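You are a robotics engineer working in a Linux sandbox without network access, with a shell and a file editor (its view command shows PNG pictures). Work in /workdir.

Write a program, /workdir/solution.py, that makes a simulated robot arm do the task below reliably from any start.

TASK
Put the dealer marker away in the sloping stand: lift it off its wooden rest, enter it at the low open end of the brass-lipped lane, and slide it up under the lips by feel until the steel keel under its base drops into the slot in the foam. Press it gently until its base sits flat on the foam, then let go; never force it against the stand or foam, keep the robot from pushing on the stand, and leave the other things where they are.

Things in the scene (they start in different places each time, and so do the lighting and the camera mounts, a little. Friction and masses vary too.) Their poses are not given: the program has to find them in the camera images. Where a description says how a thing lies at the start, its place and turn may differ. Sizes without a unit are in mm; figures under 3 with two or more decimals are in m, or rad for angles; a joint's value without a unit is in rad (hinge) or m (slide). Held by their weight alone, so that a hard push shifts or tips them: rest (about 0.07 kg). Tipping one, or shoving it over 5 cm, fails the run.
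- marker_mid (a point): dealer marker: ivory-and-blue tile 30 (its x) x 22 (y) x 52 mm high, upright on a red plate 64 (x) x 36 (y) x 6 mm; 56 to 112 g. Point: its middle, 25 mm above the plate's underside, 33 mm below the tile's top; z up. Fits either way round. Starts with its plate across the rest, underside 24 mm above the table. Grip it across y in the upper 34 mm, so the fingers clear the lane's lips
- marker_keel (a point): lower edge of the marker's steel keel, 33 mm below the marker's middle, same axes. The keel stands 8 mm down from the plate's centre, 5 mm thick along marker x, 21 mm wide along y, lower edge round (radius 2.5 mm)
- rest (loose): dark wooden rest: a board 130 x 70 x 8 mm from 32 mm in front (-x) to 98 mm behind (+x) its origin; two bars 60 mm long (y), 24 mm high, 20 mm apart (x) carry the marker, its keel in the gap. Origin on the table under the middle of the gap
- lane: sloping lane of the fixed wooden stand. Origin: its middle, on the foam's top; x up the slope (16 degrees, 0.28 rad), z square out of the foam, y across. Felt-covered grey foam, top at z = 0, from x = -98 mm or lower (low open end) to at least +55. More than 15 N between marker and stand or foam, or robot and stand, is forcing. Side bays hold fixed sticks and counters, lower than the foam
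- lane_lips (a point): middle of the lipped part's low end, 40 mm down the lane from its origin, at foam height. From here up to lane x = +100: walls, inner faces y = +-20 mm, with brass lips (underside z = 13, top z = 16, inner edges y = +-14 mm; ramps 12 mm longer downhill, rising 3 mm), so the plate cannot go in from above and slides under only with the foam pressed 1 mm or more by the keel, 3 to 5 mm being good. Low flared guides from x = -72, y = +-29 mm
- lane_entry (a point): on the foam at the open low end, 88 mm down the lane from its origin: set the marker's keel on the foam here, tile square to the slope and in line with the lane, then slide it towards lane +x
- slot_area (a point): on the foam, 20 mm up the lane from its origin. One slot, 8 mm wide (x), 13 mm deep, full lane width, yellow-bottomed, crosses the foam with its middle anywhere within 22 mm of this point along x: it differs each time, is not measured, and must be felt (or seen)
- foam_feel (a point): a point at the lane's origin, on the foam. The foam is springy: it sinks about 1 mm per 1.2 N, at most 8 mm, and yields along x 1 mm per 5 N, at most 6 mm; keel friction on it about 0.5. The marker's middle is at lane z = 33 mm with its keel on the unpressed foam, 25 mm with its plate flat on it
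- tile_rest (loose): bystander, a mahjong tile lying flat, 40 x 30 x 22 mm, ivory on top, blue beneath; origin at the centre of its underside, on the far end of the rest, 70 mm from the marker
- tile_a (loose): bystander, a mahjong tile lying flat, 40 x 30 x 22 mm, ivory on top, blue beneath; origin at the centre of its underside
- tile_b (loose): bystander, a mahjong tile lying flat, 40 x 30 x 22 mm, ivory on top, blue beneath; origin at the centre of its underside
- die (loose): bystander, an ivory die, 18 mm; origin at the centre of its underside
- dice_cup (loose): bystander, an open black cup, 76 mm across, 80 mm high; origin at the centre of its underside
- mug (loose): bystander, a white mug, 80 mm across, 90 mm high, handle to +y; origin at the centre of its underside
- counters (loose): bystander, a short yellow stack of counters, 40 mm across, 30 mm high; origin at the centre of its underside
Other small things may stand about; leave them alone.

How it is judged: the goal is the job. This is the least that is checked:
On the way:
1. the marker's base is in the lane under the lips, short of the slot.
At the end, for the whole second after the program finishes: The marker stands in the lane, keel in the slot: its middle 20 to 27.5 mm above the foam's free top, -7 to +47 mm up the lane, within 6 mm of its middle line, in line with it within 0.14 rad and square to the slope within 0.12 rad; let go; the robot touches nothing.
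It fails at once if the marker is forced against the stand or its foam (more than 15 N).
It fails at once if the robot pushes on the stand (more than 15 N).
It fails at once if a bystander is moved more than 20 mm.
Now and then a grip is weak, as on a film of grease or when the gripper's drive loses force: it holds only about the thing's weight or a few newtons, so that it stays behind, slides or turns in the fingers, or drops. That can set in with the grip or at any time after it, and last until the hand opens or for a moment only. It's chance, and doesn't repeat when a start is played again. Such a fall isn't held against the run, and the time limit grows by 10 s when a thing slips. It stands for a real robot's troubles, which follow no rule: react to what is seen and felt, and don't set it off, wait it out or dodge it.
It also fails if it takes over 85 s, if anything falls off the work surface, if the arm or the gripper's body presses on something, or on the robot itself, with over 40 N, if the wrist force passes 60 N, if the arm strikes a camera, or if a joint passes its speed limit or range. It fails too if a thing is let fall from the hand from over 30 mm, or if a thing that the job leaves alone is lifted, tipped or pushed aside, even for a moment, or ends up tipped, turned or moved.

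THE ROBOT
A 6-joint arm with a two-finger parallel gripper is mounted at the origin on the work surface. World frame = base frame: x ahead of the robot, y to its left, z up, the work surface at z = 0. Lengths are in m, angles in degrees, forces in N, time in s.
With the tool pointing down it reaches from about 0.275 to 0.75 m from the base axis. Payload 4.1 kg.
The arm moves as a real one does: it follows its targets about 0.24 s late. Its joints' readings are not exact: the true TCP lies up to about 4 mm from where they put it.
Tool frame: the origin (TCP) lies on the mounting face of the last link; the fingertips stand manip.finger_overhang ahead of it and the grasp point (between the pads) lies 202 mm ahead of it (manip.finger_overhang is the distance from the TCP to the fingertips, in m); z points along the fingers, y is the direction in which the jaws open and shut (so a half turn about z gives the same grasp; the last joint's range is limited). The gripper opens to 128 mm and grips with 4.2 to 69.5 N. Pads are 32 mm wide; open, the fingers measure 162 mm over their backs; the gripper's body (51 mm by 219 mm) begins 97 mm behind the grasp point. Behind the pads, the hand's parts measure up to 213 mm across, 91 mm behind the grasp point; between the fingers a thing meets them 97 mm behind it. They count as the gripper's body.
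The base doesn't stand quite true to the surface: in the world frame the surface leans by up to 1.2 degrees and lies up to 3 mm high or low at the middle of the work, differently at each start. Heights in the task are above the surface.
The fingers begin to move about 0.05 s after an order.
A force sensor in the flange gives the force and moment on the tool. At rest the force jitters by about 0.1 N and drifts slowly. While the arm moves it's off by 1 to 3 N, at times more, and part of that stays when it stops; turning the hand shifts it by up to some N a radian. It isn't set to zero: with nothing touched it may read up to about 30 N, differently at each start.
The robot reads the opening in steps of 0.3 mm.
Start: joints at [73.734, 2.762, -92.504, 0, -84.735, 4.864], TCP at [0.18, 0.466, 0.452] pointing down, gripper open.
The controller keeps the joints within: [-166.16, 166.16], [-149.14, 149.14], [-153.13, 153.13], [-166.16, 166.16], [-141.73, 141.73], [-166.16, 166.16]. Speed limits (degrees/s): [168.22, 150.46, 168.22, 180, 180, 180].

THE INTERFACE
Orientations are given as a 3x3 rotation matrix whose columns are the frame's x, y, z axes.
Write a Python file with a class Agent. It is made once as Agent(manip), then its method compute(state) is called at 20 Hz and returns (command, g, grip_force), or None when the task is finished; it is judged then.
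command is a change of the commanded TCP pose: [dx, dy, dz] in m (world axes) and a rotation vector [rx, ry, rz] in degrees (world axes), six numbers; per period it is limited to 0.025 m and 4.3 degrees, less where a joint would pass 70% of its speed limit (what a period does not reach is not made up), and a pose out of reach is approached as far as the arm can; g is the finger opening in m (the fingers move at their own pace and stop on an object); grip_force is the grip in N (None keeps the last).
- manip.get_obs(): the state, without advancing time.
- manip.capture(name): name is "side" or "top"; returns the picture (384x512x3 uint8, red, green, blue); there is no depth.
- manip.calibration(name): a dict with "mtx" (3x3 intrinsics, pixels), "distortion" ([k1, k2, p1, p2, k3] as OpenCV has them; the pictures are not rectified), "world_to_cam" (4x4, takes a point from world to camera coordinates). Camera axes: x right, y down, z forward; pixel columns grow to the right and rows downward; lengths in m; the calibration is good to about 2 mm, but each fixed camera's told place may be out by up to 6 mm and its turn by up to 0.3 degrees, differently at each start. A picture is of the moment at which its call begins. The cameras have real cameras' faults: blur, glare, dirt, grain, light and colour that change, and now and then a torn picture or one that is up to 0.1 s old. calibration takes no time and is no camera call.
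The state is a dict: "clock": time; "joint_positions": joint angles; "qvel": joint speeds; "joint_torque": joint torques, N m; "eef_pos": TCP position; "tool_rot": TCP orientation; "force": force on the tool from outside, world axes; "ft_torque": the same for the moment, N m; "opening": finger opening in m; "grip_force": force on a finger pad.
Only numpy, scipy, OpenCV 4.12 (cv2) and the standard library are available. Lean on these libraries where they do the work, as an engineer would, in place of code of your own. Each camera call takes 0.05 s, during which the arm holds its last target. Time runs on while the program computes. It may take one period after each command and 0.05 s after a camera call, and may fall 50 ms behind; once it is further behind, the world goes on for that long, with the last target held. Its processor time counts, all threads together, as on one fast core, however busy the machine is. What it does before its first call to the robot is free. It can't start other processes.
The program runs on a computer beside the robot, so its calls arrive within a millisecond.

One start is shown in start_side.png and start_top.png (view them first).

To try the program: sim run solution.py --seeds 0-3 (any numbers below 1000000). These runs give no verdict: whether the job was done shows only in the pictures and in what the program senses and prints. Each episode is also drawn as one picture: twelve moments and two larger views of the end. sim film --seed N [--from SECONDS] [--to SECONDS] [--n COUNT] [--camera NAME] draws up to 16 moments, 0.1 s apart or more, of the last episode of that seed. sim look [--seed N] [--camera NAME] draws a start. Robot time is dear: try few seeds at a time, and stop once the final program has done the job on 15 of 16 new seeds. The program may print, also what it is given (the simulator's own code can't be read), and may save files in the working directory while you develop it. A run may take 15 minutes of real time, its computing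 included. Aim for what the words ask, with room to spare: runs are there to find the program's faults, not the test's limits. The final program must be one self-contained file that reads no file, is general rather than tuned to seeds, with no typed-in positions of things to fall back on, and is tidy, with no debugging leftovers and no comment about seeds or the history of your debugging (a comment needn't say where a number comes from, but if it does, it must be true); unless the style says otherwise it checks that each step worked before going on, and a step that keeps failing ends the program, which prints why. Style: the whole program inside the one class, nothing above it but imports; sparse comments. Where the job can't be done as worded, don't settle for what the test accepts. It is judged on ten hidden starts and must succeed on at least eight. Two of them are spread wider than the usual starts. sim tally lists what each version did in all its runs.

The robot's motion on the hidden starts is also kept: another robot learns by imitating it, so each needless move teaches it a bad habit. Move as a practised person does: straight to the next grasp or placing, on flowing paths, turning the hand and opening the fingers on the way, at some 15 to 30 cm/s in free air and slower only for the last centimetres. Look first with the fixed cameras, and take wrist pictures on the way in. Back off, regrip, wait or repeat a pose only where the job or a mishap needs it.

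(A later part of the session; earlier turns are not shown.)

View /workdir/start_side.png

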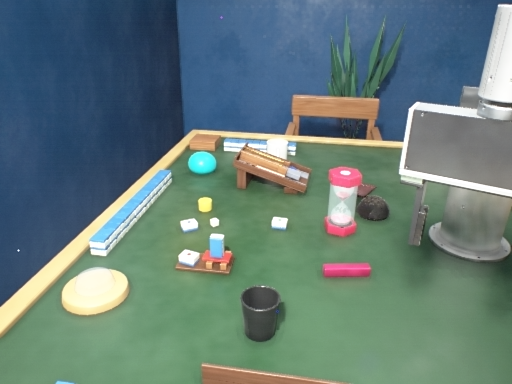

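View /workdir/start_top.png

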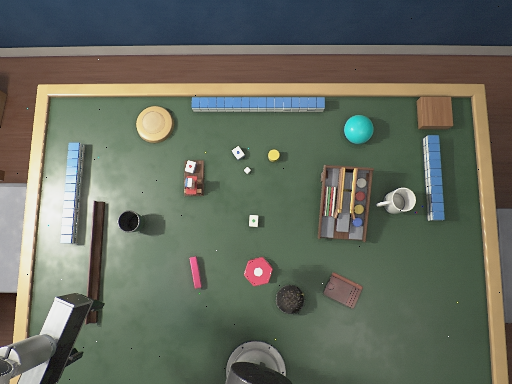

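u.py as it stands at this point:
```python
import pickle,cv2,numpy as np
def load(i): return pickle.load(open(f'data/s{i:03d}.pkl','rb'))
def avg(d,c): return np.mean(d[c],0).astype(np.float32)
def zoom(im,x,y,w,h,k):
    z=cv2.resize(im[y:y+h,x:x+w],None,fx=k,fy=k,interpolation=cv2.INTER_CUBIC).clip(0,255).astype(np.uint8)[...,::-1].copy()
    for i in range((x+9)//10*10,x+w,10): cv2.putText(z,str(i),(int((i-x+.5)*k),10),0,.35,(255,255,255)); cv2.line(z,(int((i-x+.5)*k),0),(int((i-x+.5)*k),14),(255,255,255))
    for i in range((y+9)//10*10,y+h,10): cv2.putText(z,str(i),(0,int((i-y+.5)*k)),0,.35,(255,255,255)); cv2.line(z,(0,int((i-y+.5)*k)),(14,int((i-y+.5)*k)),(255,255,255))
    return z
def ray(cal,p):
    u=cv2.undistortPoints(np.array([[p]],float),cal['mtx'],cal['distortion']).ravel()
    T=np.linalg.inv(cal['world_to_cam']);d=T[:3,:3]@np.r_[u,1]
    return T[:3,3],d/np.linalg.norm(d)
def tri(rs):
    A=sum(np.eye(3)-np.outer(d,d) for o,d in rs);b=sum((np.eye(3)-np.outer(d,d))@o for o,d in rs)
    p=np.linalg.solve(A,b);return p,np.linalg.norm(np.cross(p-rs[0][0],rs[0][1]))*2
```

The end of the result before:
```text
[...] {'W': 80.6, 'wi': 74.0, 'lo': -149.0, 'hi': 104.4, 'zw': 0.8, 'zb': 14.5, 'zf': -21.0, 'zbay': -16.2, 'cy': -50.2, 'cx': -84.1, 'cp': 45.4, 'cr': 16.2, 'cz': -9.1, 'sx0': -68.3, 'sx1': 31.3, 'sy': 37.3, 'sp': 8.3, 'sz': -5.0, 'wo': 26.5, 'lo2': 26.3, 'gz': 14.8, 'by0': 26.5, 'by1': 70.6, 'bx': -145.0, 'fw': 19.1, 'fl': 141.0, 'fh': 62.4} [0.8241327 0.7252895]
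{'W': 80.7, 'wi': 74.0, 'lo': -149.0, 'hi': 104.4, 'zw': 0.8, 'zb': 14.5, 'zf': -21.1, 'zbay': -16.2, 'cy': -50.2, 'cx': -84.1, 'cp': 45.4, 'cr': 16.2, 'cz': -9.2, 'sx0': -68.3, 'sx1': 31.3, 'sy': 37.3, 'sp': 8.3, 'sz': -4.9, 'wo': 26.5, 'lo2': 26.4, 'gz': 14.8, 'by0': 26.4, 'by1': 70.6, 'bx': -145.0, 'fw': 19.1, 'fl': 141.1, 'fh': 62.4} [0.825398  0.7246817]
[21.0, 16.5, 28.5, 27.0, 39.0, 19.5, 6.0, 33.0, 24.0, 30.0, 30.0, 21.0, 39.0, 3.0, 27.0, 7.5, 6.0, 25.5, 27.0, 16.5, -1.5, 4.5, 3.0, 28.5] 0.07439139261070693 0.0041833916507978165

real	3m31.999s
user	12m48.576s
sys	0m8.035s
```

```bash
cd /workdir; sed -i "s/^SP=.*/SP=dict(W=80.5,wi=74,lo=-149,hi=104.5,zw=1,zb=14.5,zf=-21,zbay=-16,cy=-50,cx=-84.3,cp=45.3,cr=16,cz=-9,sx0=-68.5,sx1=31.3,sy=37.3,sp=8.3,sz=-6,wo=26.4,lo2=26.4,gz=15,by0=26.5,by1=70.5,bx=-145,fw=19,fl=141,fh=62)/" vis.py
(cat vis.py; cat <<'E'
import pickle
def tri(rs):
    A=sum(np.eye(3)-np.outer(d,d) for o,d in rs);b=sum((np.eye(3)-np.outer(d,d))@o for o,d in rs)
    return np.linalg.solve(A,b)
F=np.diag([1.,-1,-1])
class Agent:
    def __init__(s,m):
        s.m=m;s.gen=s.run();s.log=[];s.pics=[];s.g=.06;s.f=30;s.tag='';s.info={}
    def compute(s,st):
        s.st=st
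        r=next(s.gen,None)
        if r is None:
            pickle.dump(dict(log=s.log,pics=s.pics,cal=s.cal,info=s.info),open('data/e%s.pkl'%s.name,'wb'));print(s.name)
        else: s.log.append(dict(st,cmd=s.p.copy(),tag=s.tag))
        return r
    def step(s,p,M):
        c=np.r_[p-s.p,R.from_matrix(M@s.M.T).as_rotvec(degrees=True)];s.p,s.M=p,M
        return c,s.g,s.f
    def move(s,p,M,T):
        p0,M0=s.p,s.M;rv=R.from_matrix(M@M0.T).as_rotvec();n=int(T*20)
        for i in range(1,n+1):
            u=i/n;u=u**3*(10-15*u+6*u*u)
            yield s.step(p0+(p-p0)*u,R.from_rotvec(rv*u).as_matrix()@M0)
    def wait(s,n):
        for i in range(n): yield s.step(s.p,s.M)
    def snap(s,t):
        s.pics.append((t,s.m.get_obs(),{c:[s.m.capture(c) for i in range(2)] for c in s.cal}))
    def run(s):
        m=s.m;s.p=s.st['eef_pos'].copy();s.M=s.st['tool_rot'].copy()
        s.cal={c:m.calibration(c) for c in('top','side')};s.name='%08d'%int(abs(s.cal['top']['world_to_cam'][2,3])*1e7)
        s.snap('start');im={c:opp(np.mean(s.pics[0][2][c],0)) for c in s.cal};un=lambda a:a/np.linalg.norm(a);O={}
        for nm,parts,z,pitch in(('S',stand(),.075,-.28),('M',marker()+rest(),.049,0)):
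            p,M,sc=search(s.cal['top'],im['top'],parts,z,pitch,np.radians(np.arange(-40,41,8)))
            v=View(s.cal['top'],im['top'],parts,p,M);p1,M1,q1=v.fit(parts,p,M,12)
            v2=View(s.cal['side'],im['side'],parts,p1,M1,10);p2,M2,q2=v2.fit(parts,p1,M1,15,False)
            O[nm]=(tri([(v.o,un(p1-v.o)),(v2.o,un(p2-v2.o))]),M1);s.info[nm]=O[nm]+(p1,p2)
        print(m.get_obs()['clock'])
        p,M=O['M'];H=.033-.026+.2133
        s.tag='go';yield from s.move(p+[0,0,H+.12],M@F,3);
        yield from s.move(p+[0,0,H+.04],M@F,1);yield from s.wait(10);s.snap('hover')
        s.tag='down';yield from s.move(p+[0,0,H],M@F,1);yield from s.wait(10);s.snap('at')
        s.tag='close'
        for g in np.arange(.06,.015,-.0015): s.g=g;yield from s.wait(1)
        s.g=0;yield from s.wait(10)
        s.tag='lift';yield from s.move(p+[0,0,H+.12],M@F,1.2);yield from s.wait(10);s.snap('lift')
        p,M=O['S']
        s.tag='carry';yield from s.move(p+M@[-.092,0,H+.033+.08],M@F,2)
        yield from s.move(p+M@[-.092,0,H+.033+.022],M@F,1);yield from s.wait(15);s.snap('entry');yield from s.wait(5)
        f0=s.st['force'];s.tag='touch'
        for i in range(80):
            yield s.step(s.p+M@[0,0,-.0005],s.M)
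            if np.linalg.norm(s.st['force']-f0)>3.5:break
        s.tag='rest';yield from s.wait(15);s.snap('foam');s.tag='slide'
        for i in range(300):
            yield s.step(s.p+M@[.0005,0,0],s.M)
            if np.linalg.norm(s.st['force']-f0)>9:break
        s.tag='end';yield from s.wait(15);s.snap('end')
E
) > e1.py; sim run e1.py --seeds 0,11,9 || sim run e1.py --seeds 9-11
```

```text
seed 0: ran (21.51 s, 0.56 s of it while the program computed)
  peaks (forces smoothed over 0.04 s; joint_speed as a share of its limit): {'wrist_N': 26.47, 'joint_speed': 0.34}
  printed:
    0.7583
    12537380
seed 11: ran (21.66 s, 0.66 s of it while the program computed)
  peaks (forces smoothed over 0.04 s; joint_speed as a share of its limit): {'wrist_N': 29.24, 'joint_speed': 0.36}
  printed:
    0.8583
    12749470
seed 9: ran (20.69 s, 0.24 s of it while the program computed)
  peaks (forces smoothed over 0.04 s; joint_speed as a share of its limit): {'wrist_N': 17.24, 'joint_speed': 0.31}
  printed:
    0.4417
    12532498
seed 0 drawn, picture: /workdir/pics/film_29_0.png
seed 9 drawn, picture: /workdir/pics/film_29_9.png
seed 11 drawn, picture: /workdir/pics/film_29_11.png
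3 run
```

```bash
cd /workdir; cat > pl.py <<'E'
from u import *;import sys
np.set_printoptions(precision=1,suppress=True,linewidth=200)
E=pickle.load(open('data/e%s.pkl'%sys.argv[1],'rb'));p,M=E['info']['S'][:2];tags=sys.argv[2].split(',');k=int(sys.argv[3])
for i,l in enumerate(E['log']):
    if l['tag'] in tags and i%k==0:
        off=np.array([0,0,.2203])
        print('%.2f'%l['clock'],l['tag'],((l['cmd']-p)@M-off)*1e3,((l['eef_pos']-p)@M-off)*1e3,'F',((l['force']-E['log'][0]['force'])@M).round(1),'T',(l['ft_torque']-E['log'][0]['ft_torque'])@M*100,'%.1f %.1f'%(l['opening']*1e3,l['grip_force']))
E
python3 pl.py 12537380 go,down,lift,carry 4;python3 pl.py 12537380 close 1; python3 pl.py 12537380 touch,rest,slide,end 2;  python3 pl.py 12749470 touch,rest,slide,end 3
python3 - <<'E'
from u import *
rows=[]
for n in('12537380','12749470'):
    E=pickle.load(open('data/e%s.pkl'%n,'rb'))
    for c in('top','side'):
        rows.append(np.hstack([np.mean(im[c],0)[20:350,90:410,::-1] for t,st,im in E['pics'] if t in('hover','at','lift','entry','end')]))
cv2.imwrite('z.png',np.vstack(rows))
E
```

View /workdir/z.png

View /workdir/pics/film_29_9.png

```text
0.00 go [-400.3  221.2  289.8] [-400.4  221.2  289.8] F [0. 0. 0.] T [0. 0. 0.] 128.5 0.0
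0.96 go [-397.8  219.1  288.7] [-400.4  221.2  289.8] F [-0.  -0.1  0.3] T [ 0.2 -0.9  0. ] 105.4 0.0
1.16 go [-387.1  210.1  284. ] [-398.9  220.2  289.6] F [-0.4  0.2  0. ] T [2.3 4.5 0.8] 65.1 0.0
1.36 go [-364.7  191.3  274.3] [-391.   213.4  285.5] F [-1.8  2.1 -0.6] T [ 4.1  6.4 -1.3] 60.2 0.0
1.56 go [-329.6  162.   259.2] [-372.4  198.   277.7] F [-2.1  1.1  0.6] T [3.3 7.1 0.2] 59.9 0.0
1.76 go [-283.   122.9  239. ] [-341.7  172.7  264.8] F [-1.4  1.5 -1.3] T [ 1.5  4.2 -0.2] 59.9 0.0
1.96 go [-227.4   76.3  214.9] [-299.3  137.6  246.8] F [ 1.7 -0.4 -0.9] T [0.4 5.4 0.6] 59.9 0.0
2.16 go [-166.5   25.2  188.6] [-247.1   94.2  224.6] F [-0.5  0.4 -1.1] T [-4.8  1.4  1.2] 59.9 0.0
2.36 go [-104.5  -26.7  161.7] [-188.5   45.4  199.6] F [-0.1  0.5 -1. ] T [-8.9  4.2  3.9] 59.9 0.0
2.56 go [-45.7 -76.  136.3] [-127.7   -6.1  173.4] F [ 2.3 -0.3  0.1] T [-11.4   0.9   6.2] 59.9 0.0
2.76 go [   5.8 -119.1  114. ] [-68.3 -56.1 147.5] F [ 3.6  2.4 -3.6] T [-14.5  -1.3   9.2] 59.9 0.0
2.96 go [  46.9 -153.5   96.2] [ -14.4 -101.9  124. ] F [ 3.2 -1.3 -0.2] T [-18.7   0.6  11. ] 59.9 0.0
3.16 go [  75.6 -177.6   83.8] [  30.4 -140.2  104.1] F [ 3.2 -1.9 -2.2] T [-21.5  -0.6  10.8] 59.9 0.0
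3.36 go [  91.9 -191.3   76.7] [  63.7 -168.8   89.2] F [ 3.9 -3.7 -2.1] T [-24.8   4.8  13.3] 59.9 0.0
3.56 go [  98.  -196.3   74.1] [  84.8 -186.5   79.9] F [ 5.1 -3.6 -2.6] T [-24.2   1.8  12.7] 59.9 0.0
3.76 go [  98.5 -196.8   73.8] [  94.8 -193.7   75.7] F [ 4.4 -1.9 -1.3] T [-19.    5.4  13.3] 59.9 0.0
3.96 go [  96.2 -196.8   65.9] [  97.5 -195.8   74.7] F [ 3.7 -1.8 -1.1] T [-20.2   7.   13.8] 59.9 0.0
4.16 go [  89.5 -196.8   42.6] [  97.6 -196.2   70.4] F [ 4.9 -2.9 -0.9] T [-17.7   7.5  13.3] 59.9 0.0
4.36 go [  81.6 -196.8   15.1] [  92.  -196.6   51.1] F [ 4.  -2.3 -1.8] T [-20.2   6.1  14.2] 59.9 0.0
4.56 go [  77.  -196.8   -0.9] [  83.9 -196.8   24.1] F [ 4.2 -0.6 -2.7] T [-20.6   4.9  13.5] 59.9 0.0
4.76 go [  76.4 -196.8   -3. ] [  78.2 -196.9    4.3] F [ 4.4 -2.8 -2.3] T [-21.    1.4  12.2] 59.9 0.0
4.96 go [  76.4 -196.8   -3. ] [  77.  -196.8   -1.4] F [ 3.8 -1.9 -1.6] T [-20.    7.3  13.1] 59.9 0.0
5.16 go [  76.4 -196.8   -3. ] [  77.1 -196.8   -1.9] F [ 3.6 -2.8 -1.3] T [-21.7   8.6  12.9] 59.9 0.0
5.56 down [  76.1 -196.8   -4. ] [  76.5 -196.8   -2.9] F [ 4.5 -2.3 -1.2] T [-20.5   5.7  13.1] 59.9 0.0
5.76 down [  73.8 -196.8  -12. ] [  76.4 -196.8   -3.5] F [ 4.6 -2.3 -1.1] T [-18.6   6.7  13.2] 59.9 0.0
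5.96 down [  69.9 -196.8  -25.8] [  75.  -196.8   -8.9] F [ 5.1 -2.2 -0.6] T [-21.4   4.6  13.3] 59.9 0.0
6.16 down [  66.5 -196.8  -37.5] [  71.1 -196.8  -21.2] F [ 3.7 -1.9 -0.7] T [-18.7   6.8  12.3] 59.9 0.0
6.36 down [  65.4 -196.8  -41.4] [  67.3 -196.9  -33.8] F [ 4.6 -2.5 -1.3] T [-19.    3.8  13.7] 59.9 0.0
6.56 down [  65.4 -196.8  -41.4] [  65.7 -196.9  -40. ] F [ 3.6 -3.  -1.6] T [-21.1   7.4  13. ] 59.9 0.0
6.76 down [  65.4 -196.8  -41.4] [  65.8 -196.8  -40.7] F [ 3.9 -1.7 -1. ] T [-17.6   6.8  13.7] 59.9 0.0
9.16 lift [  65.4 -196.8  -41.4] [  65.4 -196.8  -41.4] F [ 5.1 -1.3  2.1] T [-7.2 11.   7.9] 21.9 29.9
9.36 lift [  67.5 -196.8  -34. ] [  65.4 -196.8  -41.4] F [ 4.9 -1.3  2.1] T [-6.1 10.9  8.8] 21.9 29.9
9.56 lift [  74.5 -196.8   -9.7] [  65.4 -197.   -38.5] F [ 3.8 -2.2 -3.3] T [-22.2   7.2  13.9] 21.9 29.9
9.76 lift [  84.5 -196.8   25.2] [  71.6 -196.9  -18.9] F [ 4.4 -2.  -3.1] T [-20.3   5.7  13.7] 21.9 29.9
9.96 lift [  93.5 -196.8   56.3] [  81.7 -196.7   13.7] F [ 2.5 -2.9 -3.2] T [-24.1   6.2  15.7] 21.9 29.9
10.16 lift [  98.  -196.8   72. ] [  91.5 -196.7   46.5] F [ 2.8 -1.1 -3. ] T [-20.8   7.1  14.3] 21.9 29.9
10.36 lift [  98.5 -196.8   73.9] [  97.1 -196.7   66.7] F [ 4.5 -3.1 -1.7] T [-20.6   6.   14. ] 21.9 29.9
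10.56 lift [  98.5 -196.8   73.9] [  97.9 -196.8   71.6] F [ 3.9 -1.9 -2.2] T [-19.7   6.4  13.6] 21.9 29.9
10.76 lift [  98.5 -196.8   73.9] [  98.  -196.9   72.7] F [ 3.9 -2.5 -1.8] T [-18.9   6.8  12.2] 21.9 29.9
11.16 carry [  97.8 -196.1   74. ] [  98.5 -196.8   73.8] F [ 3.6 -2.  -2.7] T [-19.9   6.7  12.1] 21.9 29.9
11.36 carry [  90.8 -188.8   75.5] [  98.4 -196.8   74.2] F [ 3.3 -2.5 -2.7] T [-24.1   5.9  15.6] 21.9 29.9
11.56 carry [  73.5 -170.9   79. ] [  93.7 -191.8   74.6] F [ 4.2 -3.1 -1.9] T [-24.6   3.2  16.6] 21.9 29.9
11.76 carry [  46.1 -142.7   84.7] [  79.6 -177.1   77.4] F [ 5.2 -4.  -1.2] T [-26.6   9.1  16.7] 21.9 29.9
11.96 carry [  12.2 -107.6   91.6] [  56.3 -152.7   82.7] F [ 6.1 -3.1 -3.4] T [-25.8  17.5  19.2] 21.9 29.9
12.16 carry [-23.1 -71.1  98.9] [  24.9 -120.3   89.5] F [ 4.4 -2.8 -3. ] T [-24.1  34.   23.2] 21.9 29.9
12.36 carry [-54.3 -38.9 105.3] [ -9.9 -84.6  97. ] F [ 5.4 -1.8 -2.9] T [-25.3  45.6  24.1] 21.9 29.9
12.56 carry [-77.  -15.5 109.9] [-42.8 -51.1 103.8] F [ 4.1 -1.7 -1.4] T [-22.7  62.   27.7] 21.9 29.9
12.76 carry [-88.9  -3.2 112.4] [-68.9 -24.7 109. ] F [ 4.7 -3.6 -0.6] T [-18.9  69.5  29.8] 21.9 29.9
12.96 carry [-92.  -0. 113.] [-85.2  -8.2 112. ] F [ 5.8 -4.3 -0.4] T [-21.1  75.7  30.2] 21.9 29.9
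13.16 carry [-92.    0.  111.5] [-91.1  -1.6 113.2] F [ 5.4 -4.1 -1.1] T [-23.6  78.1  31.7] 21.9 29.9
13.36 carry [-92.    0.   99.4] [-91.2  -0.5 112.7] F [ 5.1 -4.8 -0.6] T [-25.5  77.8  31.8] 21.9 29.9
13.56 carry [-92.   -0.   78.6] [-91.7   0.3 104.2] F [ 4.8 -4.4 -0.6] T [-24.5  78.6  32. ] 21.9 29.9
13.76 carry [-92.   0.  61.] [-92.1   0.1  85.6] F [ 5.1 -4.1 -0.9] T [-21.6  76.9  31.9] 21.9 29.9
13.96 carry [-92.    0.   55.1] [-92.4  -0.2  66.5] F [ 3.7 -4.6  0.9] T [-21.   79.1  33.1] 21.9 29.9
14.16 carry [-92.   0.  55.] [-92.2  -0.1  57.1] F [ 5.  -3.6 -0.8] T [-21.5  77.3  33.3] 21.9 29.9
14.36 carry [-92.   0.  55.] [-91.7   0.2  56.2] F [ 4.9 -4.3 -0.8] T [-23.1  77.1  32.1] 21.9 29.9
14.56 carry [-92.   0.  55.] [-91.8   0.1  55.7] F [ 5.  -4.8 -0.7] T [-25.9  78.6  33. ] 21.9 29.9
14.76 carry [-92.   0.  55.] [-92.    0.   55.1] F [ 5.  -4.3 -1.4] T [-23.5  77.5  32.4] 21.9 29.9
15.16 carry [-92.   0.  55.] [-92.   0.  55.] F [ 5.  -4.2 -1.2] T [-21.5  77.   31.6] 21.9 29.9
6.96 close [  65.4 -196.8  -41.4] [  65.6 -196.8  -41. ] F [ 3.6 -1.9 -1. ] T [-18.5   9.   13. ] 59.9 0.0
7.21 close [  65.4 -196.8  -41.4] [  65.4 -196.8  -41.4] F [ 3.6 -1.8 -1. ] T [-17.3   8.2  12.4] 59.9 0.0
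7.26 close [  65.4 -196.8  -41.4] [  65.4 -196.8  -41.4] F [ 3.7 -1.8 -1.1] T [-17.3   8.4  12.4] 59.9 0.0
7.31 close [  65.4 -196.8  -41.4] [  65.4 -196.8  -41.4] F [ 3.9 -1.6 -1.3] T [-17.2   7.5  11.3] 59.0 0.0
7.36 close [  65.4 -196.8  -41.4] [  65.4 -196.8  -41.4] F [ 3.9 -1.7 -1.3] T [-18.8   8.2  11.7] 57.8 0.0
7.41 close [  65.4 -196.8  -41.4] [  65.4 -196.8  -41.4] F [ 3.7 -1.8 -1. ] T [-18.3   7.9  14.7] 56.4 0.0
7.46 close [  65.4 -196.8  -41.4] [  65.4 -196.8  -41.4] F [ 3.8 -1.7 -1. ] T [-18.4   8.1  12.3] 54.9 0.0
7.51 close [  65.4 -196.8  -41.4] [  65.4 -196.8  -41.4] F [ 3.7 -1.5 -1.2] T [-17.8   6.8  13.3] 53.4 0.0
7.56 close [  65.4 -196.8  -41.4] [  65.4 -196.8  -41.4] F [ 4.1 -1.7 -1.2] T [-17.8   6.4  13.4] 51.7 0.0
7.61 close [  65.4 -196.8  -41.4] [  65.4 -196.8  -41.4] F [ 4.  -1.5 -1.2] T [-17.5   7.4  11.2] 50.2 0.0
7.66 close [  65.4 -196.8  -41.4] [  65.4 -196.8  -41.4] F [ 4.  -1.4 -1.2] T [-18.7   6.7  14.1] 48.8 0.0
7.71 close [  65.4 -196.8  -41.4] [  65.4 -196.8  -41.4] F [ 3.9 -1.6 -1.1] T [-17.    8.7  13.4] 47.3 0.0
7.76 close [  65.4 -196.8  -41.4] [  65.4 -196.8  -41.4] F [ 4.  -1.4 -1.3] T [-17.7   7.3  13.7] 45.8 0.0
7.81 close [  65.4 -196.8  -41.4] [  65.4 -196.8  -41.4] F [ 4.  -1.6 -1.3] T [-17.8   5.7  12.6] 44.4 0.0
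7.86 close [  65.4 -196.8  -41.4] [  65.4 -196.8  -41.4] F [ 4.  -1.6 -1.2] T [-18.1   6.8  13.5] 42.9 0.0
7.91 close [  65.4 -196.8  -41.4] [  65.4 -196.8  -41.4] F [ 4.  -1.6 -1.3] T [-17.9   7.9  12.5] 41.2 0.0
7.96 close [  65.4 -196.8  -41.4] [  65.4 -196.8  -41.4] F [ 4.  -1.6 -1.1] T [-18.5   6.4  13.5] 39.7 0.0
8.01 close [  65.4 -196.8  -41.4] [  65.4 -196.8  -41.4] F [ 4.  -1.5 -1. ] T [-17.5   7.2  12.7] 38.3 0.0
8.06 close [  65.4 -196.8  -41.4] [  65.4 -196.8  -41.4] F [ 4.1 -1.5 -1.4] T [-17.4   8.2  13.7] 36.8 0.0
8.11 close [  65.4 -196.8  -41.4] [  65.4 -196.8  -41.4] F [ 4.2 -1.5 -1.4] T [-18.6   6.3  13.9] 35.3 0.0
8.16 close [  65.4 -196.8  -41.4] [  65.4 -196.8  -41.4] F [ 4.1 -1.5 -1.2] T [-17.5   7.8  13.9] 33.9 0.0
8.21 close [  65.4 -196.8  -41.4] [  65.4 -196.8  -41.4] F [ 4.1 -1.5 -1. ] T [-17.9   7.5  13.3] 32.4 0.0
8.26 close [  65.4 -196.8  -41.4] [  65.4 -196.8  -41.4] F [ 4.3 -1.4 -1.1] T [-17.1   7.3  14.2] 30.7 0.0
8.31 close [  65.4 -196.8  -41.4] [  65.4 -196.8  -41.4] F [ 4.  -1.6 -1. ] T [-18.1   7.3  13.2] 29.2 0.0
8.36 close [  65.4 -196.8  -41.4] [  65.4 -196.8  -41.4] F [ 4.1 -1.7 -1.2] T [-16.4   6.4  13.3] 27.7 0.0
8.41 close [  65.4 -196.8  -41.4] [  65.4 -196.8  -41.4] F [ 4.  -1.7 -1.1] T [-18.    7.8  13.3] 26.3 0.0
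8.46 close [  65.4 -196.8  -41.4] [  65.4 -196.8  -41.4] F [ 4.  -1.2 -1.1] T [-11.2   9.5  11.8] 24.8 0.1
8.51 close [  65.4 -196.8  -41.4] [  65.4 -196.8  -41.4] F [ 4.  -1.1 -1.3] T [-13.8   7.   11.7] 23.4 0.1
8.56 close [  65.4 -196.8  -41.4] [  65.4 -196.8  -41.4] F [ 4.2 -0.6  2.9] T [ 6.1 34.   6.8] 21.9 20.9
8.61 close [  65.4 -196.8  -41.4] [  65.4 -196.8  -41.4] F [ 5.  -1.6  2.2] T [-8.5  9.9  9.7] 21.9 29.9
8.66 close [  65.4 -196.8  -41.4] [  65.4 -196.8  -41.4] F [ 4.9 -1.5  1.9] T [-5.8 10.6  8.4] 21.9 29.9
8.71 close [  65.4 -196.8  -41.4] [  65.4 -196.8  -41.4] F [ 5.2 -1.5  2.1] T [-6.4 10.9  9.3] 21.9 29.9
8.76 close [  65.4 -196.8  -41.4] [  65.4 -196.8  -41.4] F [ 5.1 -1.2  2.2] T [-7.2 11.6  8.8] 21.9 29.9
8.81 close [  65.4 -196.8  -41.4] [  65.4 -196.8  -41.4] F [ 5.1 -1.5  2.2] T [-6.3 11.3 10. ] 21.9 29.9
8.86 close [  65.4 -196.8  -41.4] [  65.4 -196.8  -41.4] F [ 5.1 -1.5  2. ] T [-5.7  9.9  9.5] 21.9 29.9
8.91 close [  65.4 -196.8  -41.4] [  65.4 -196.8  -41.4] F [ 5.1 -1.5  2.2] T [-7.6 11.3 10.2] 21.9 29.9
8.96 close [  65.4 -196.8  -41.4] [  65.4 -196.8  -41.4] F [ 5.3 -1.3  2.1] T [-6.8 11.8 10.1] 21.9 29.9
9.01 close [  65.4 -196.8  -41.4] [  65.4 -196.8  -41.4] F [ 5.  -1.4  2.1] T [-5.4 12.1  9.1] 21.9 29.9
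9.06 close [  65.4 -196.8  -41.4] [  65.4 -196.8  -41.4] F [ 5.  -1.3  2.1] T [-6.7 11.4  9.2] 21.9 29.9
9.11 close [  65.4 -196.8  -41.4] [  65.4 -196.8  -41.4] F [ 5.  -1.6  2.2] T [-5.3 10.8  9.6] 21.9 29.9
15.26 touch [-92.    0.   54.5] [-92.   0.  55.] F [ 5.  -4.3 -1. ] T [-21.2  78.7  32.7] 21.9 29.9
15.36 touch [-92.    0.   53.5] [-92.   0.  55.] F [ 5.2 -4.5 -1.2] T [-24.2  77.3  32.1] 21.9 29.9
15.46 touch [-92.    0.   52.5] [-92.    0.   54.8] F [ 5.1 -4.  -0.7] T [-23.5  77.6  32.3] 21.9 29.9
15.56 touch [-92.    0.   51.5] [-91.9   0.   54.1] F [ 5.3 -5.1 -1. ] T [-24.7  77.2  31.9] 21.9 29.9
15.66 touch [-92.    0.   50.5] [-92.    0.   53.1] F [ 6.2 -3.8 -1.9] T [-22.3  74.4  30.2] 21.9 29.9
15.76 touch [-92.    0.   49.5] [-92.   -0.   52.1] F [ 6.1 -3.3 -1.1] T [-20.   76.   30.4] 21.9 29.9
15.86 touch [-92.    0.   48.5] [-92.   -0.   51.1] F [ 4.7 -3.9 -0.8] T [-21.2  78.2  31.9] 21.9 29.9
15.96 touch [-92.    0.   47.5] [-92.   -0.   50.2] F [ 4.9 -3.4 -0.8] T [-19.7  78.2  33.1] 21.9 29.9
16.06 touch [-92.    0.   46.5] [-92.    0.   49.2] F [ 5.4 -3.8 -0.8] T [-20.1  78.9  34. ] 21.9 29.9
16.16 touch [-92.    0.   45.5] [-92.    0.   48.2] F [ 4.8 -3.8 -0.8] T [-22.3  79.3  32.5] 21.9 29.9
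16.26 touch [-92.    0.   44.5] [-92.    0.   47.3] F [ 5.2 -4.1 -0.2] T [-21.4  79.   32.3] 21.9 29.9
16.36 touch [-92.    0.   43.5] [-92.    0.   46.2] F [ 4.9 -4.5 -0.3] T [-23.4  78.8  31.5] 21.9 29.9
16.46 touch [-92.    0.   42.5] [-92.    0.   45.3] F [ 5.4 -4.3 -0.5] T [-22.9  77.1  31.7] 21.9 29.9
16.56 touch [-92.    0.   41.5] [-92.    0.   44.3] F [ 5.3 -4.  -1. ] T [-21.4  76.5  32.1] 21.9 29.9
16.66 touch [-92.    0.   40.5] [-92.    0.   43.3] F [ 4.8 -3.7 -0.6] T [-21.9  78.3  32. ] 21.9 29.9
16.76 touch [-92.    0.   39.5] [-92.    0.   42.3] F [ 4.5 -3.5 -0.9] T [-20.2  79.   32.1] 21.9 29.9
16.86 touch [-92.    0.   38.5] [-92.    0.   41.3] F [ 5.5 -3.9 -0.6] T [-21.3  76.8  30.7] 21.9 29.9
16.96 touch [-92.    0.   37.5] [-92.    0.   40.3] F [ 5.2 -5.  -1.1] T [-25.   76.1  32.2] 21.9 29.9
17.06 touch [-92.    0.   36.5] [-92.    0.   39.3] F [ 5.8 -4.  -0.1] T [-21.2  75.6  31.2] 21.9 29.9
17.16 touch [-92.    0.   35.5] [-92.    0.   38.3] F [ 5.  -3.9 -0.1] T [-22.7  76.3  33.8] 21.9 29.9
17.26 touch [-92.    0.   34.5] [-92.    0.   37.3] F [ 5.1 -4.4 -0.8] T [-26.2  76.5  31.1] 21.9 29.9
17.36 touch [-92.    0.   33.5] [-92.    0.   36.3] F [ 5.  -4.8 -0.9] T [-24.4  77.8  32.2] 21.9 29.9
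17.46 touch [-92.    0.   32.5] [-92.    0.   35.3] F [ 4.9 -5.1 -1.1] T [-27.   78.2  30.6] 21.9 29.9
17.56 touch [-92.    0.   31.5] [-92.    0.   34.3] F [ 4.2 -4.9 -1.9] T [-26.8  80.1  32.5] 21.9 29.9
17.66 touch [-92.    0.   30.5] [-92.    0.   33.3] F [ 4.1 -4.5 -1.2] T [-25.2  79.4  33.1] 21.9 29.9
17.76 touch [-92.    0.   29.5] [-92.    0.   32.3] F [ 4.1 -3.8 -0.6] T [-21.2  79.8  32. ] 21.9 29.9
17.86 touch [-92.    0.   28.5] [-92.    0.   31.3] F [ 4.6 -3.2 -1. ] T [-20.8  79.7  32.8] 21.9 29.9
17.96 touch [-92.    0.   27.5] [-92.    0.   30.3] F [ 5.1 -3.7  0.6] T [-21.3  78.3  31.9] 21.9 29.9
18.06 touch [-92.    0.   26.5] [-91.9   0.   29.3] F [ 5.4 -3.8  1.2] T [-21.1  81.6  32.2] 21.9 29.9
18.16 touch [-92.    0.   25.5] [-91.9   0.1  28.4] F [ 5.  -3.9  1.5] T [-22.9  85.3  32.1] 21.9 29.9
18.26 rest [-92.   0.  25.] [-91.9   0.1  27.4] F [ 4.5 -4.7  2.7] T [-26.8  88.3  32.1] 21.9 29.9
18.36 rest [-92.   0.  25.] [-91.8   0.1  26.6] F [ 3.7 -5.2 14.8] T [-35.7 126.9  32.9] 21.9 29.9
18.46 rest [-92.   0.  25.] [-91.8   0.2  26.2] F [ 2.8 -5.7 21.6] T [-48.1 155.7  33.1] 21.9 29.9
18.56 rest [-92.   0.  25.] [-91.7   0.2  26.1] F [ 2.2 -6.1 22.7] T [-58.3 169.   32.5] 21.9 29.9
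18.66 rest [-92.   0.  25.] [-91.7   0.2  26.1] F [ 2.2 -6.  22.3] T [-62.8 176.6  31.2] 21.9 29.9
18.76 rest [-92.   0.  25.] [-91.7   0.2  26.1] F [ 1.8 -6.  23.1] T [-63.2 179.4  30.8] 21.9 29.9
18.86 rest [-92.   0.  25.] [-91.7   0.2  26. ] F [ 1.9 -6.  23.3] T [-64.3 180.6  32.5] 21.9 29.9
18.96 rest [-92.   0.  25.] [-91.7   0.2  26. ] F [ 2.  -6.3 23.2] T [-65.1 180.2  31.7] 21.9 29.9
19.26 end [-91.5   0.   25. ] [-91.7   0.2  26. ] F [ 1.9 -6.1 23.1] T [-66.3 179.   32.7] 21.9 29.9
19.36 end [-91.5   0.   25. ] [-91.7   0.2  26. ] F [ 0.9 -6.  23.4] T [-54.1 194.3  34.1] 21.9 29.9
19.46 end [-91.5   0.   25. ] [-91.6   0.2  26. ] F [-0.7 -5.6 25.1] T [-50.7 245.9  32.6] 21.9 29.9
19.56 end [-91.5   0.   25. ] [-91.5   0.2  25.9] F [-0.7 -5.4 25.8] T [-49.5 257.5  33.3] 21.9 29.9
19.66 end [-91.5   0.   25. ] [-91.5   0.2  25.9] F [-1.2 -5.  25.9] T [-47.6 260.5  32.1] 21.9 29.9
19.76 end [-91.5   0.   25. ] [-91.4   0.2  25.9] F [-0.9 -5.1 25.4] T [-46.1 258.6  33. ] 21.9 29.9
19.86 end [-91.5   0.   25. ] [-91.4   0.2  25.9] F [-0.8 -5.1 25.8] T [-48.2 258.9  33.2] 21.9 29.9
19.96 end [-91.5   0.   25. ] [-91.4   0.2  25.9] F [-0.9 -5.1 25.8] T [-48.8 259.9  33.3] 21.9 29.9
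15.46 touch [-92.    0.   53.5] [-91.8   0.2  55.7] F [-2.5  0.9  1.2] T [ 3.5 46.  -5.7] 21.9 30.0
15.61 touch [-92.   0.  52.] [-91.7   0.3  55.2] F [-1.8  1.5  1. ] T [ 3.7 45.2 -3.7] 21.9 30.0
15.76 touch [-92.    0.   50.5] [-91.8   0.2  53.8] F [-1.8 -0.1  0.6] T [ 4.  45.3 -6.5] 21.9 30.0
15.91 touch [-92.   0.  49.] [-91.8   0.2  52.3] F [-2.5  0.5  0.5] T [ 4.1 46.1 -4.9] 21.9 30.0
16.06 touch [-92.    0.   47.5] [-91.8   0.2  50.9] F [-2.5  1.   0.2] T [ 4.1 45.7 -3.1] 21.9 30.0
16.21 touch [-92.   0.  46.] [-91.8   0.2  49.4] F [-2.   0.9  0.4] T [ 2.8 46.1 -4.7] 21.9 30.0
16.36 touch [-92.    0.   44.5] [-91.8   0.2  47.9] F [-1.7  1.5  0.1] T [ 4.4 46.2 -4.2] 21.9 30.0
16.51 touch [-92.   0.  43.] [-91.8   0.2  46.4] F [-2.6  0.3  0.3] T [ 2.3 44.7 -3.8] 21.9 30.0
16.66 touch [-92.    0.   41.5] [-91.8   0.2  44.9] F [-2.5  0.8  0.4] T [ 2.8 47.7 -5.4] 21.9 30.0
16.81 touch [-92.   0.  40.] [-91.8   0.2  43.5] F [-3.3  0.8  0. ] T [ 2.9 45.3 -4.8] 21.9 30.0
16.96 touch [-92.    0.   38.5] [-91.8   0.2  41.9] F [-2.3  1.1 -0.1] T [ 3.  45.1 -3.5] 21.9 30.0
17.11 touch [-92.   0.  37.] [-91.8   0.2  40.5] F [-2.8  0.8  0.1] T [ 3.6 46.2 -4.8] 21.9 30.0
17.26 touch [-92.    0.   35.5] [-91.8   0.2  39. ] F [-3.2  0.3 -0.2] T [ 2.3 46.3 -5.5] 21.9 30.0
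17.41 touch [-92.   0.  34.] [-91.8   0.2  37.5] F [-2.3  0.7  0.5] T [ 4.  46.2 -5.5] 21.9 30.0
17.56 touch [-92.    0.   32.5] [-91.8   0.2  35.9] F [-1.5  0.9 -0.7] T [ 3.6 46.5 -4.4] 21.9 30.0
17.71 touch [-92.   0.  31.] [-91.8   0.2  34.5] F [-1.9  0.9 -0.4] T [ 3.9 46.9 -3.4] 21.9 30.0
17.86 touch [-92.    0.   29.5] [-91.8   0.2  32.9] F [-2.3  0.6  0.4] T [ 3.1 46.6 -4.4] 21.9 30.0
18.01 touch [-92.   0.  28.] [-91.8   0.2  31.5] F [-2.   0.1  0.3] T [ 2.9 47.6 -4.7] 21.9 30.0
18.16 touch [-92.    0.   26.5] [-91.7   0.3  30. ] F [-2.7  0.4  1.5] T [-1.7 49.9 -5.2] 21.9 30.0
18.31 touch [-92.   0.  25.] [-91.7   0.3  28.6] F [-2.7  0.   2.7] T [-5.7 51.5 -4.5] 21.9 30.0
18.46 rest [-92.    0.   24.5] [-91.6   0.4  27.4] F [-4.5 -0.8 14.8] T [-37.2  91.6  -4.8] 21.9 30.0
18.61 rest [-92.    0.   24.5] [-91.5   0.5  26.8] F [-5.8 -2.4 25.4] T [-84.4 137.7  -4.8] 21.9 30.0
18.76 rest [-92.    0.   24.5] [-91.5   0.5  26.7] F [-5.9 -2.4 27. ] T [-102.4  149.7   -4. ] 21.9 30.0
18.91 rest [-92.    0.   24.5] [-91.5   0.5  26.7] F [-6.  -2.5 27. ] T [-106.8  151.9   -3.8] 21.9 30.0
19.06 rest [-92.    0.   24.5] [-91.5   0.5  26.7] F [-6.2 -2.9 27.2] T [-107.3  153.2   -3. ] 21.9 30.0
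19.41 end [-91.5   0.   24.5] [-91.5   0.5  26.7] F [-6.2 -2.6 27.2] T [-108.   152.6   -4.4] 21.9 30.0
19.56 end [-91.5   0.   24.5] [-91.4   0.5  26.6] F [-7.6 -2.3 29.5] T [-85.8 192.8  -3.4] 21.9 30.0
19.71 end [-91.5   0.   24.5] [-91.3   0.6  26.6] F [-7.2 -2.4 28.5] T [-73.3 181.1  -4. ] 21.9 30.0
19.86 end [-91.5   0.   24.5] [-91.1   0.7  26.6] F [-6.7 -2.3 27.6] T [-60.6 172.   -4.8] 21.9 30.0
20.01 end [-91.5   0.   24.5] [-91.1   0.7  26.6] F [-6.2 -2.1 27.5] T [-57.9 165.4  -5.3] 21.9 30.0
[ WARN:0@0.249] global loadsave.cpp:1063 imwrite_ Unsupported depth image for selected encoder is fallbacked to CV_8U.
```

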